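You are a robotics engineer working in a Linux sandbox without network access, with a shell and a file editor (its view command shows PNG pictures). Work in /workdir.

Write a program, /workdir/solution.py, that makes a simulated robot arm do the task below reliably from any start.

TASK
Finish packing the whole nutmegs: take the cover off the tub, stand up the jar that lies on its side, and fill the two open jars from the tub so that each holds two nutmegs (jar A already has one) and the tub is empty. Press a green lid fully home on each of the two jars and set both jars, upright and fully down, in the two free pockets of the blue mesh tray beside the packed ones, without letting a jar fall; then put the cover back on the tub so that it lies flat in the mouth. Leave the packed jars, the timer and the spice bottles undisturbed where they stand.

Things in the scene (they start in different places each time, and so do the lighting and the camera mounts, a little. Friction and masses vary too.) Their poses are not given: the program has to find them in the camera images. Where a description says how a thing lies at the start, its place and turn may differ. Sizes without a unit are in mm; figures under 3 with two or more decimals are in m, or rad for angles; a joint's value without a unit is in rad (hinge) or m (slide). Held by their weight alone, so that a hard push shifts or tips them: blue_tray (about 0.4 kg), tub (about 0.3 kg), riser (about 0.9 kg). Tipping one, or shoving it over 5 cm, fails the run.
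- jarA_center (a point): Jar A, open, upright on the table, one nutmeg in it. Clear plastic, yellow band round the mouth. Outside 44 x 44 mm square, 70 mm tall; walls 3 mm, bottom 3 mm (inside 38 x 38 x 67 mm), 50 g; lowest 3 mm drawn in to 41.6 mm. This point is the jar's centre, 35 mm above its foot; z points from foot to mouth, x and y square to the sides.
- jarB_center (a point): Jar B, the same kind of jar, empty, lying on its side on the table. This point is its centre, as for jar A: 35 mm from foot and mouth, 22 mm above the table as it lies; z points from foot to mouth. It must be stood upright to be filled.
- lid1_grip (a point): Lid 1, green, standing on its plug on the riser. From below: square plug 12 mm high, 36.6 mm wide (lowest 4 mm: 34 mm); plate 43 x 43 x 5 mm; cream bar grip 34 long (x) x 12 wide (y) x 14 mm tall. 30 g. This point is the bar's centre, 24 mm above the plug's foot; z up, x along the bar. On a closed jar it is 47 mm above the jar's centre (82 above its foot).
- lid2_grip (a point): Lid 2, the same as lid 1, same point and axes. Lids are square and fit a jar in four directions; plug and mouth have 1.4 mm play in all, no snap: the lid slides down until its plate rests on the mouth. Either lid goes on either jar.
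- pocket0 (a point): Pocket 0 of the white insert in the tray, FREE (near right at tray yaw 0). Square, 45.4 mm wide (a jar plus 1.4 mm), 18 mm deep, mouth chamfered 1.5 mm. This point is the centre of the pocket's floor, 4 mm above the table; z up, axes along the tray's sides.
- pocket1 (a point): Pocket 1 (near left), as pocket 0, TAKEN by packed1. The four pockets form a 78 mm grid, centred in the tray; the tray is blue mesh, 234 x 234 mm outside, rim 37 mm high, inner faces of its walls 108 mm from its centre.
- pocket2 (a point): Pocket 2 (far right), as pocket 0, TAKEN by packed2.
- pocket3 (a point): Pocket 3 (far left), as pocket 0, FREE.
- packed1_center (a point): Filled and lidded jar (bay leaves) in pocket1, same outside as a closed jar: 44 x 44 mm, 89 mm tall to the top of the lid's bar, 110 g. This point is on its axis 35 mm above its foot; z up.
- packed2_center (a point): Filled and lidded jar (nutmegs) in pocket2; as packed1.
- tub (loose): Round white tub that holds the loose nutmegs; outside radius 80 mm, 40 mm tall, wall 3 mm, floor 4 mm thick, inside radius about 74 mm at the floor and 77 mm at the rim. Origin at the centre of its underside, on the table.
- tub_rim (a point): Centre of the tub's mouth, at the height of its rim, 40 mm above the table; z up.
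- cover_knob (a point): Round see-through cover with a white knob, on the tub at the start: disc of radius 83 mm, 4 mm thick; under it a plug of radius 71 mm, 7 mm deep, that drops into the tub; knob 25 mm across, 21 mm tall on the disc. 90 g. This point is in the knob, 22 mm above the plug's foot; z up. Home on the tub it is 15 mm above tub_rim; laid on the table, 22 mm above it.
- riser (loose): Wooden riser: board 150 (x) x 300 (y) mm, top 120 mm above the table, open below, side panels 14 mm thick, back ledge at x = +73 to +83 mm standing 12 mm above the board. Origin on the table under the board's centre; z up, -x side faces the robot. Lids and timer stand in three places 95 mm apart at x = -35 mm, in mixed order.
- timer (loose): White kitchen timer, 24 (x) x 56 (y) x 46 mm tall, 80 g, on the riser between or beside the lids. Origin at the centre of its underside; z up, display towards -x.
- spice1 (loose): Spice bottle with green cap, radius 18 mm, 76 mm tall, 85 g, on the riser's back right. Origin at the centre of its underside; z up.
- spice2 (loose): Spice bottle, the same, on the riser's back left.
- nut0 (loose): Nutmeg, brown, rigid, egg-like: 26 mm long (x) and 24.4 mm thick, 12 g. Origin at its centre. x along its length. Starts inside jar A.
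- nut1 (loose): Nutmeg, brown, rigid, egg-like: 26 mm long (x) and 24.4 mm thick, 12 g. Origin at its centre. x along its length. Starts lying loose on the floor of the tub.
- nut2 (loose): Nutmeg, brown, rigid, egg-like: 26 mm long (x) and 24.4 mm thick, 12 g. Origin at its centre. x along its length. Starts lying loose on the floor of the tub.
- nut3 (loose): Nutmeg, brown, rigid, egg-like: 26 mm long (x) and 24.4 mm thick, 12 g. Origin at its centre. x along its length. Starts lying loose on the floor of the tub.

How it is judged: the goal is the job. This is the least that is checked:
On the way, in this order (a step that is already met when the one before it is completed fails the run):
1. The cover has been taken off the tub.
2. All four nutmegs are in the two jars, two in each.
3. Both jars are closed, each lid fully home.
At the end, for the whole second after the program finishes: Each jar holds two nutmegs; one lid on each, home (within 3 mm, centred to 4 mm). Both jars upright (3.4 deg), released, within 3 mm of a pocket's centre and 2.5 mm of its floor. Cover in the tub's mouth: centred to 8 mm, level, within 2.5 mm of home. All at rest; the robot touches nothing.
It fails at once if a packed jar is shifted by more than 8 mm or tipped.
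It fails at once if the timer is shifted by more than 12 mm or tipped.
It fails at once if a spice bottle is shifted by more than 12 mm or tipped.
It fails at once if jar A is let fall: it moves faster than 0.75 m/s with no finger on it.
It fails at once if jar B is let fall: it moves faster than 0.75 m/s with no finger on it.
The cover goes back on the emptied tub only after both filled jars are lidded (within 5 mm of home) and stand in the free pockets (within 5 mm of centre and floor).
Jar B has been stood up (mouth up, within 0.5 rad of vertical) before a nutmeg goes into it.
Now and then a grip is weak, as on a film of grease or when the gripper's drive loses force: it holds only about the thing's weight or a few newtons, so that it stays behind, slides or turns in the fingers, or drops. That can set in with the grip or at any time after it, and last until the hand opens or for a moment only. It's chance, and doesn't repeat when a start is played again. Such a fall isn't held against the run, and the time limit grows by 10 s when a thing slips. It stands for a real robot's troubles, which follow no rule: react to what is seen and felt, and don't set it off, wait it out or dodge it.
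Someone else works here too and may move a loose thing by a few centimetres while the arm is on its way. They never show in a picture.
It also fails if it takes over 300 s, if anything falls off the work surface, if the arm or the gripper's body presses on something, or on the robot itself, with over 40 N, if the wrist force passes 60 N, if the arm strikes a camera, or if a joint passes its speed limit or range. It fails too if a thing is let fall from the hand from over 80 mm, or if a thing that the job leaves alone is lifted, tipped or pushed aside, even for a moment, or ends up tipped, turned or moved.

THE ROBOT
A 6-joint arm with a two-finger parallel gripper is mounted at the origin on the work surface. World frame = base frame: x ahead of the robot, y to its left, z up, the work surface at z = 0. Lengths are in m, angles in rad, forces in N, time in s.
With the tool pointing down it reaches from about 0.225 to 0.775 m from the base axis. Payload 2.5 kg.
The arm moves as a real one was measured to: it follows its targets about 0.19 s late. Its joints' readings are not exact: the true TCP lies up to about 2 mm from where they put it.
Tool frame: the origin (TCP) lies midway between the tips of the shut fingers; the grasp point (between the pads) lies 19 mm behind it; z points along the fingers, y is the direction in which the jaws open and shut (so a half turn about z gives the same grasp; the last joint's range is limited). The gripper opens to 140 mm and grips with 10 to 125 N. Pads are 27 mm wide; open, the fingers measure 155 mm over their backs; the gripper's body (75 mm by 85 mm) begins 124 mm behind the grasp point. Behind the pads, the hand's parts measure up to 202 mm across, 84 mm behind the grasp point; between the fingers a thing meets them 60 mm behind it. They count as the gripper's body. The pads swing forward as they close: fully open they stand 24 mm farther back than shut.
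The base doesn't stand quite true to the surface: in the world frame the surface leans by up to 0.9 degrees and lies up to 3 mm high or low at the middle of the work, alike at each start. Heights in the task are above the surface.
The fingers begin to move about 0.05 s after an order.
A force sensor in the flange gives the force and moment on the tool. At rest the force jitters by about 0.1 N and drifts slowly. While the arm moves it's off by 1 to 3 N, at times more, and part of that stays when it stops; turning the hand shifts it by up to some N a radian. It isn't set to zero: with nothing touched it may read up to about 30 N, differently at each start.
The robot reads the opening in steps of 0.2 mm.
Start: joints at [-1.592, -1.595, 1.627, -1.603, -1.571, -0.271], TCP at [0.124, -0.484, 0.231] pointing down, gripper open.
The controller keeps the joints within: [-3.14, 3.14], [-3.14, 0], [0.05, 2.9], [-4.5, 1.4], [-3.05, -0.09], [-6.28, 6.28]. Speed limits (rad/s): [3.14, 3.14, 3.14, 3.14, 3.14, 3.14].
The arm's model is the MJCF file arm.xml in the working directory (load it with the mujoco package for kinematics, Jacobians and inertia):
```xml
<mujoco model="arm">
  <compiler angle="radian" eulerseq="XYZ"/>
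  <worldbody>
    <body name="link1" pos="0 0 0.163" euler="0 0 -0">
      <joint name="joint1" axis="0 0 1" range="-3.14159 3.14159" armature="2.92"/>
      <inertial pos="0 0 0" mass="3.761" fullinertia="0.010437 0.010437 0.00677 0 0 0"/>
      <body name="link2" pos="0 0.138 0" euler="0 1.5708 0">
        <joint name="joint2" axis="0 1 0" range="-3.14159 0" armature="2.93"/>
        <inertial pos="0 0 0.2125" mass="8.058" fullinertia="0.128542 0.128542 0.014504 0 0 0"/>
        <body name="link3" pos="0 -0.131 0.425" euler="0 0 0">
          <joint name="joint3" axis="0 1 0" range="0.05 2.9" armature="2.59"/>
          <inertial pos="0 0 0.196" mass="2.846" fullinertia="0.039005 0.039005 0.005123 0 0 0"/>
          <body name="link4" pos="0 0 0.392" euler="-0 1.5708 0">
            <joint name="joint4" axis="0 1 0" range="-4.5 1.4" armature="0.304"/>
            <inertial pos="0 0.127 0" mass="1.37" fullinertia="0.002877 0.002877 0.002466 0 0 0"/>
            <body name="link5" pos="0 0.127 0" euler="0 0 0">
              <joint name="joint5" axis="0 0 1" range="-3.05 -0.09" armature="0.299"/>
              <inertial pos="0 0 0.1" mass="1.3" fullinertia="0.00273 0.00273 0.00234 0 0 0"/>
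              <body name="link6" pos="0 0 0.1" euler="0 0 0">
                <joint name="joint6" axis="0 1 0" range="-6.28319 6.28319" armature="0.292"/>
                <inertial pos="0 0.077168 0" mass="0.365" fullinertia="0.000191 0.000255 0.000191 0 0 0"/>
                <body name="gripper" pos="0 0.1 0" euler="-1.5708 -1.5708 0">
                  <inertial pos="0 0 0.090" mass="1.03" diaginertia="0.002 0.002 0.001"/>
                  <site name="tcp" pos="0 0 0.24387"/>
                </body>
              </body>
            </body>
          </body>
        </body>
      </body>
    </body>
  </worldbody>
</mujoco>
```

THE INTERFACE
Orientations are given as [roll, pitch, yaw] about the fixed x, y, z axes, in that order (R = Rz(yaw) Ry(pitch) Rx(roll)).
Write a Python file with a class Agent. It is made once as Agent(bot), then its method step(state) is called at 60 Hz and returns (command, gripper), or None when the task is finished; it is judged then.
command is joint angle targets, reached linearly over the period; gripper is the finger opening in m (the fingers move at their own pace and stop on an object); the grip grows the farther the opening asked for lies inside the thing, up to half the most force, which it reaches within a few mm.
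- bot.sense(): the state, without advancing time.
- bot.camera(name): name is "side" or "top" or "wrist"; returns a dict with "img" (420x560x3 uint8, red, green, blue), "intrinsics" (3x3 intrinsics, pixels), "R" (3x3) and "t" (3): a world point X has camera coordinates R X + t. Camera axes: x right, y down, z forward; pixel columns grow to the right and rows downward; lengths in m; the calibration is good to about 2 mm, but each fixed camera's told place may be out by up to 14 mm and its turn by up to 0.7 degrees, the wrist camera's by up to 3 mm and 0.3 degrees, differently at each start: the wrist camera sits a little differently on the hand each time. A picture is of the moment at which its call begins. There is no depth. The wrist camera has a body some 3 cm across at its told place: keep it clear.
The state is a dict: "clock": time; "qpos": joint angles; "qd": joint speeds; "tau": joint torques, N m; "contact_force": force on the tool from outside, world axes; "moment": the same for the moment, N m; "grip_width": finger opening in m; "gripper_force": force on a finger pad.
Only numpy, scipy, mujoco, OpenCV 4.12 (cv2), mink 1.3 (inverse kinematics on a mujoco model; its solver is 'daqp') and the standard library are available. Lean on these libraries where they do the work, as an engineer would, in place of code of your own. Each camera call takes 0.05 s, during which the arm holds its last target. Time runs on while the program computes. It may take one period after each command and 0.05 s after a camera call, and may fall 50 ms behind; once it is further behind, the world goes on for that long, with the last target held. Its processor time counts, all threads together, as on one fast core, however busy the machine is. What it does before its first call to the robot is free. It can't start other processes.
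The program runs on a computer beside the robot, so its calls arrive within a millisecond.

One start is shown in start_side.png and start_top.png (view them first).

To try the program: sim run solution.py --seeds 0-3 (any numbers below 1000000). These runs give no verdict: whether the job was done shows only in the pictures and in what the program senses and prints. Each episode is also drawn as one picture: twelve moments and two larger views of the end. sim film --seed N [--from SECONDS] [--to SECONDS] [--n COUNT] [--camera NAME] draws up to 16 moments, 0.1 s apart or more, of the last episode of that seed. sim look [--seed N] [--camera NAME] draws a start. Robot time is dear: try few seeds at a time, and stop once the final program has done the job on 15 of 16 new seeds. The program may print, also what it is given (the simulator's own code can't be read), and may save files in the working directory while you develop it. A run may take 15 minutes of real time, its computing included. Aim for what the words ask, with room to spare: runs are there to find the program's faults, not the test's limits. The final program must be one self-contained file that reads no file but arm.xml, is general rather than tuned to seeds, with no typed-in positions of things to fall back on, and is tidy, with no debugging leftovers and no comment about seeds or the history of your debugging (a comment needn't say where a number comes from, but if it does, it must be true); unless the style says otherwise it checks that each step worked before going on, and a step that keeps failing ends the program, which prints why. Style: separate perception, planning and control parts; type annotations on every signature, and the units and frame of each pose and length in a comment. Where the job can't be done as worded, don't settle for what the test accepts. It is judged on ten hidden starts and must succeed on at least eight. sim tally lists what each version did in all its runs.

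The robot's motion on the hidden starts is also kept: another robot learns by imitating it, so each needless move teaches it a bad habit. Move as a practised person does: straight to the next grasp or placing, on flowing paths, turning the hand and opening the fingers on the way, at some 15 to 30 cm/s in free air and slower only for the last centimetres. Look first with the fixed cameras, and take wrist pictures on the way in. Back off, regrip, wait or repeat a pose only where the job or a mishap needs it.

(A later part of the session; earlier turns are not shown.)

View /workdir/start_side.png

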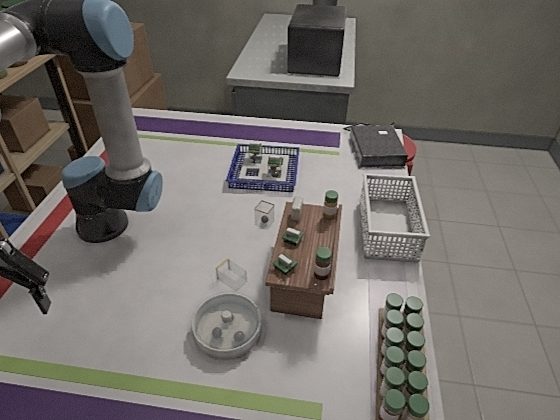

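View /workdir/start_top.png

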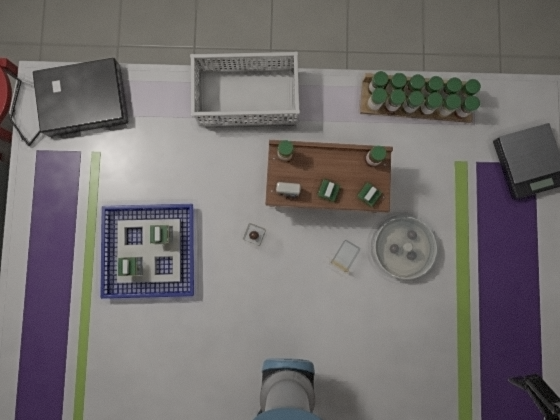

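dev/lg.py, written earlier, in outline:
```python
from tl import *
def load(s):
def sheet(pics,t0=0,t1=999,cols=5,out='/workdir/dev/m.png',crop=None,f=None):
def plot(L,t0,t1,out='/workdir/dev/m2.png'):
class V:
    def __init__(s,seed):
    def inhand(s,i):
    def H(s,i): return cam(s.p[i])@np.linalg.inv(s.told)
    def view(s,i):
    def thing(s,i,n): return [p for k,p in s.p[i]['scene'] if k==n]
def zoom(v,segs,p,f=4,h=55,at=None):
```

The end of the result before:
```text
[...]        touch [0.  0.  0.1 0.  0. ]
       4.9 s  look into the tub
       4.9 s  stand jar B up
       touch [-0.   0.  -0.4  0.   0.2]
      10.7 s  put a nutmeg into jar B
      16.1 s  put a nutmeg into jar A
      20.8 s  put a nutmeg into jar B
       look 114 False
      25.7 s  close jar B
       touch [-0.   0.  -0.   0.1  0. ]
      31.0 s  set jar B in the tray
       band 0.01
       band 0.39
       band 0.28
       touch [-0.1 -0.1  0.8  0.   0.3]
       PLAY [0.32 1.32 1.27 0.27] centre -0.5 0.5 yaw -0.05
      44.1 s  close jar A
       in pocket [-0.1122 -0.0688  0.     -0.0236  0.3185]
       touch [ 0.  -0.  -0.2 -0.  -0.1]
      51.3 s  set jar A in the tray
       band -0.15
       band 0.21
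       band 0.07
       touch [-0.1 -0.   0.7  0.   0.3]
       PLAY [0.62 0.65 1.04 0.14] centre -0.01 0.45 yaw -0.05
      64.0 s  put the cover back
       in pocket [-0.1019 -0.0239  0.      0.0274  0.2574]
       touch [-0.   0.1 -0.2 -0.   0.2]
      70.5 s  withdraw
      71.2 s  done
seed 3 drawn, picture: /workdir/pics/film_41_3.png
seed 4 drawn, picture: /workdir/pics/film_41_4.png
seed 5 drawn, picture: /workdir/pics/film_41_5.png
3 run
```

```bash
cd /workdir/dev; cat > t13.py <<'E'
from lg import *
np.set_printoptions(precision=2)
bar=lambda v,p:[Edges(np.array([[[.014,.0055,.054],[-.014,.0055,.054]],[[-.014,-.0055,.054],[.014,-.0055,.054]]]),'light',contrast=.1)]
ims=[]
for seed in (3,4,5):
  a=V(seed)
  for i,c in enumerate(a.p):
    if i>20 and c['load'] and c['load'][0].startswith('jar'):
      v=a.inhand(i); h=c['load'][1].copy(); h[2]=-.003; p=fit(v,h,bar,pose(0,.003),(4,2)); s=fit(v,h,closed_jar_edges,pose(.0002,0,.01),(10,4,2)); st=fit.last[1:4]
      o=f"{seed} {i} bar y {None if p is None else round(p[1]*1e3,2)} slide {None if s is None else round((s-h)[2]*1e3,1)} {st}"
      if apart(a.H(i)[:3,3],a.thing(i,'tray')[0])<.17:
        w=a.view(i); w.hide(apply(a.H(i)@matrix(h),prism(.046,-.036,.055))); t=scene_of(a,i); g=t.scene.tray.pose; t.see_tray(w); o+=f" tray {t.scene.tray.pose[[0,1,3]]*1e3} {fit.last[1:4]} z {a.H(i)[2,3]*1e3:.0f}"
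        if seed==4: ims.append(draw(w,tray_edges(w,g)[0].segments,t.scene.tray.pose,1.6)); [cv2.circle(ims[-1],tuple(((u+.5)*1.6).astype(int)),2,(255,255,0),-1) for u in fit.last[0]]
      print(o)
mont(ims,'m.png',3,.7)
E
python t13.py
```

View /workdir/dev/m.png

```text
3 29 bar y 0.07 slide -2.1 (np.float64(-1.0), np.int64(19), 24)
3 30 bar y 0.12 slide -1.7 (np.float64(-1.34), np.int64(19), 24) tray [456.94 290.21  23.64] (np.float64(-0.12), np.int64(48), 49) z 155
3 31 bar y 0.13 slide -1.5 (np.float64(-1.33), np.int64(19), 24) tray [456.8  290.23  24.14] (np.float64(-0.29), np.int64(31), 32) z 79
3 38 bar y 0.08 slide -2.7 (np.float64(-1.65), np.int64(19), 24)
3 39 bar y 0.11 slide -3.0 (np.float64(-1.53), np.int64(19), 24) tray [456.07 290.07  23.16] (np.float64(0.24), np.int64(61), 61) z 111
3 40 bar y 0.08 slide -2.9 (np.float64(-1.58), np.int64(18), 24) tray [456.29 290.35  23.2 ] (np.float64(0.39), np.int64(42), 42) z 79
4 29 bar y -0.19 slide -1.4 (np.float64(-2.13), np.int64(18), 22)
4 30 bar y -0.29 slide -1.1 (np.float64(-2.1), np.int64(18), 22) tray [446.57 320.24 -96.91] (np.float64(0.26), np.int64(43), 43) z 156
4 31 bar y -0.22 slide 6.0 (np.float64(2.09), np.int64(22), 22) tray [446.64 320.56 -96.83] (np.float64(1.34), np.int64(31), 32) z 80
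4 32 bar y -0.22 slide -0.6 (np.float64(-2.15), np.int64(18), 23) tray [446.54 320.68 -98.94] (np.float64(0.25), np.int64(33), 34) z 73
4 39 bar y -0.25 slide -2.7 (np.float64(-2.06), np.int64(18), 23)
4 40 bar y -0.23 slide -2.9 (np.float64(-1.72), np.int64(17), 23) tray [445.91 320.09 -95.4 ] (np.float64(0.54), np.int64(54), 55) z 112
4 41 bar y -0.21 slide -2.6 (np.float64(-2.0), np.int64(18), 23) tray [446.12 320.53 -96.59] (np.float64(2.56), np.int64(41), 41) z 79
5 29 bar y -0.02 slide -1.3 (np.float64(-2.11), np.int64(19), 24)
5 30 bar y 0.05 slide -0.7 (np.float64(-2.44), np.int64(19), 24) tray [485.24 387.18 -47.33] (np.float64(0.65), np.int64(45), 47) z 157
5 31 bar y -0.03 slide 0.1 (np.float64(-2.09), np.int64(15), 24) tray [485.13 387.49 -48.08] (np.float64(0.38), np.int64(32), 32) z 80
5 38 bar y -0.11 slide -1.8 (np.float64(-2.32), np.int64(19), 24)
5 39 bar y -0.1 slide -1.3 (np.float64(-2.08), np.int64(19), 24) tray [484.52 387.16 -47.17] (np.float64(0.02), np.int64(58), 59) z 113
5 40 bar y -0.12 slide -1.3 (np.float64(-2.01), np.int64(17), 24) tray [484.63 387.65 -47.84] (np.float64(0.16), np.int64(41), 41) z 79
```

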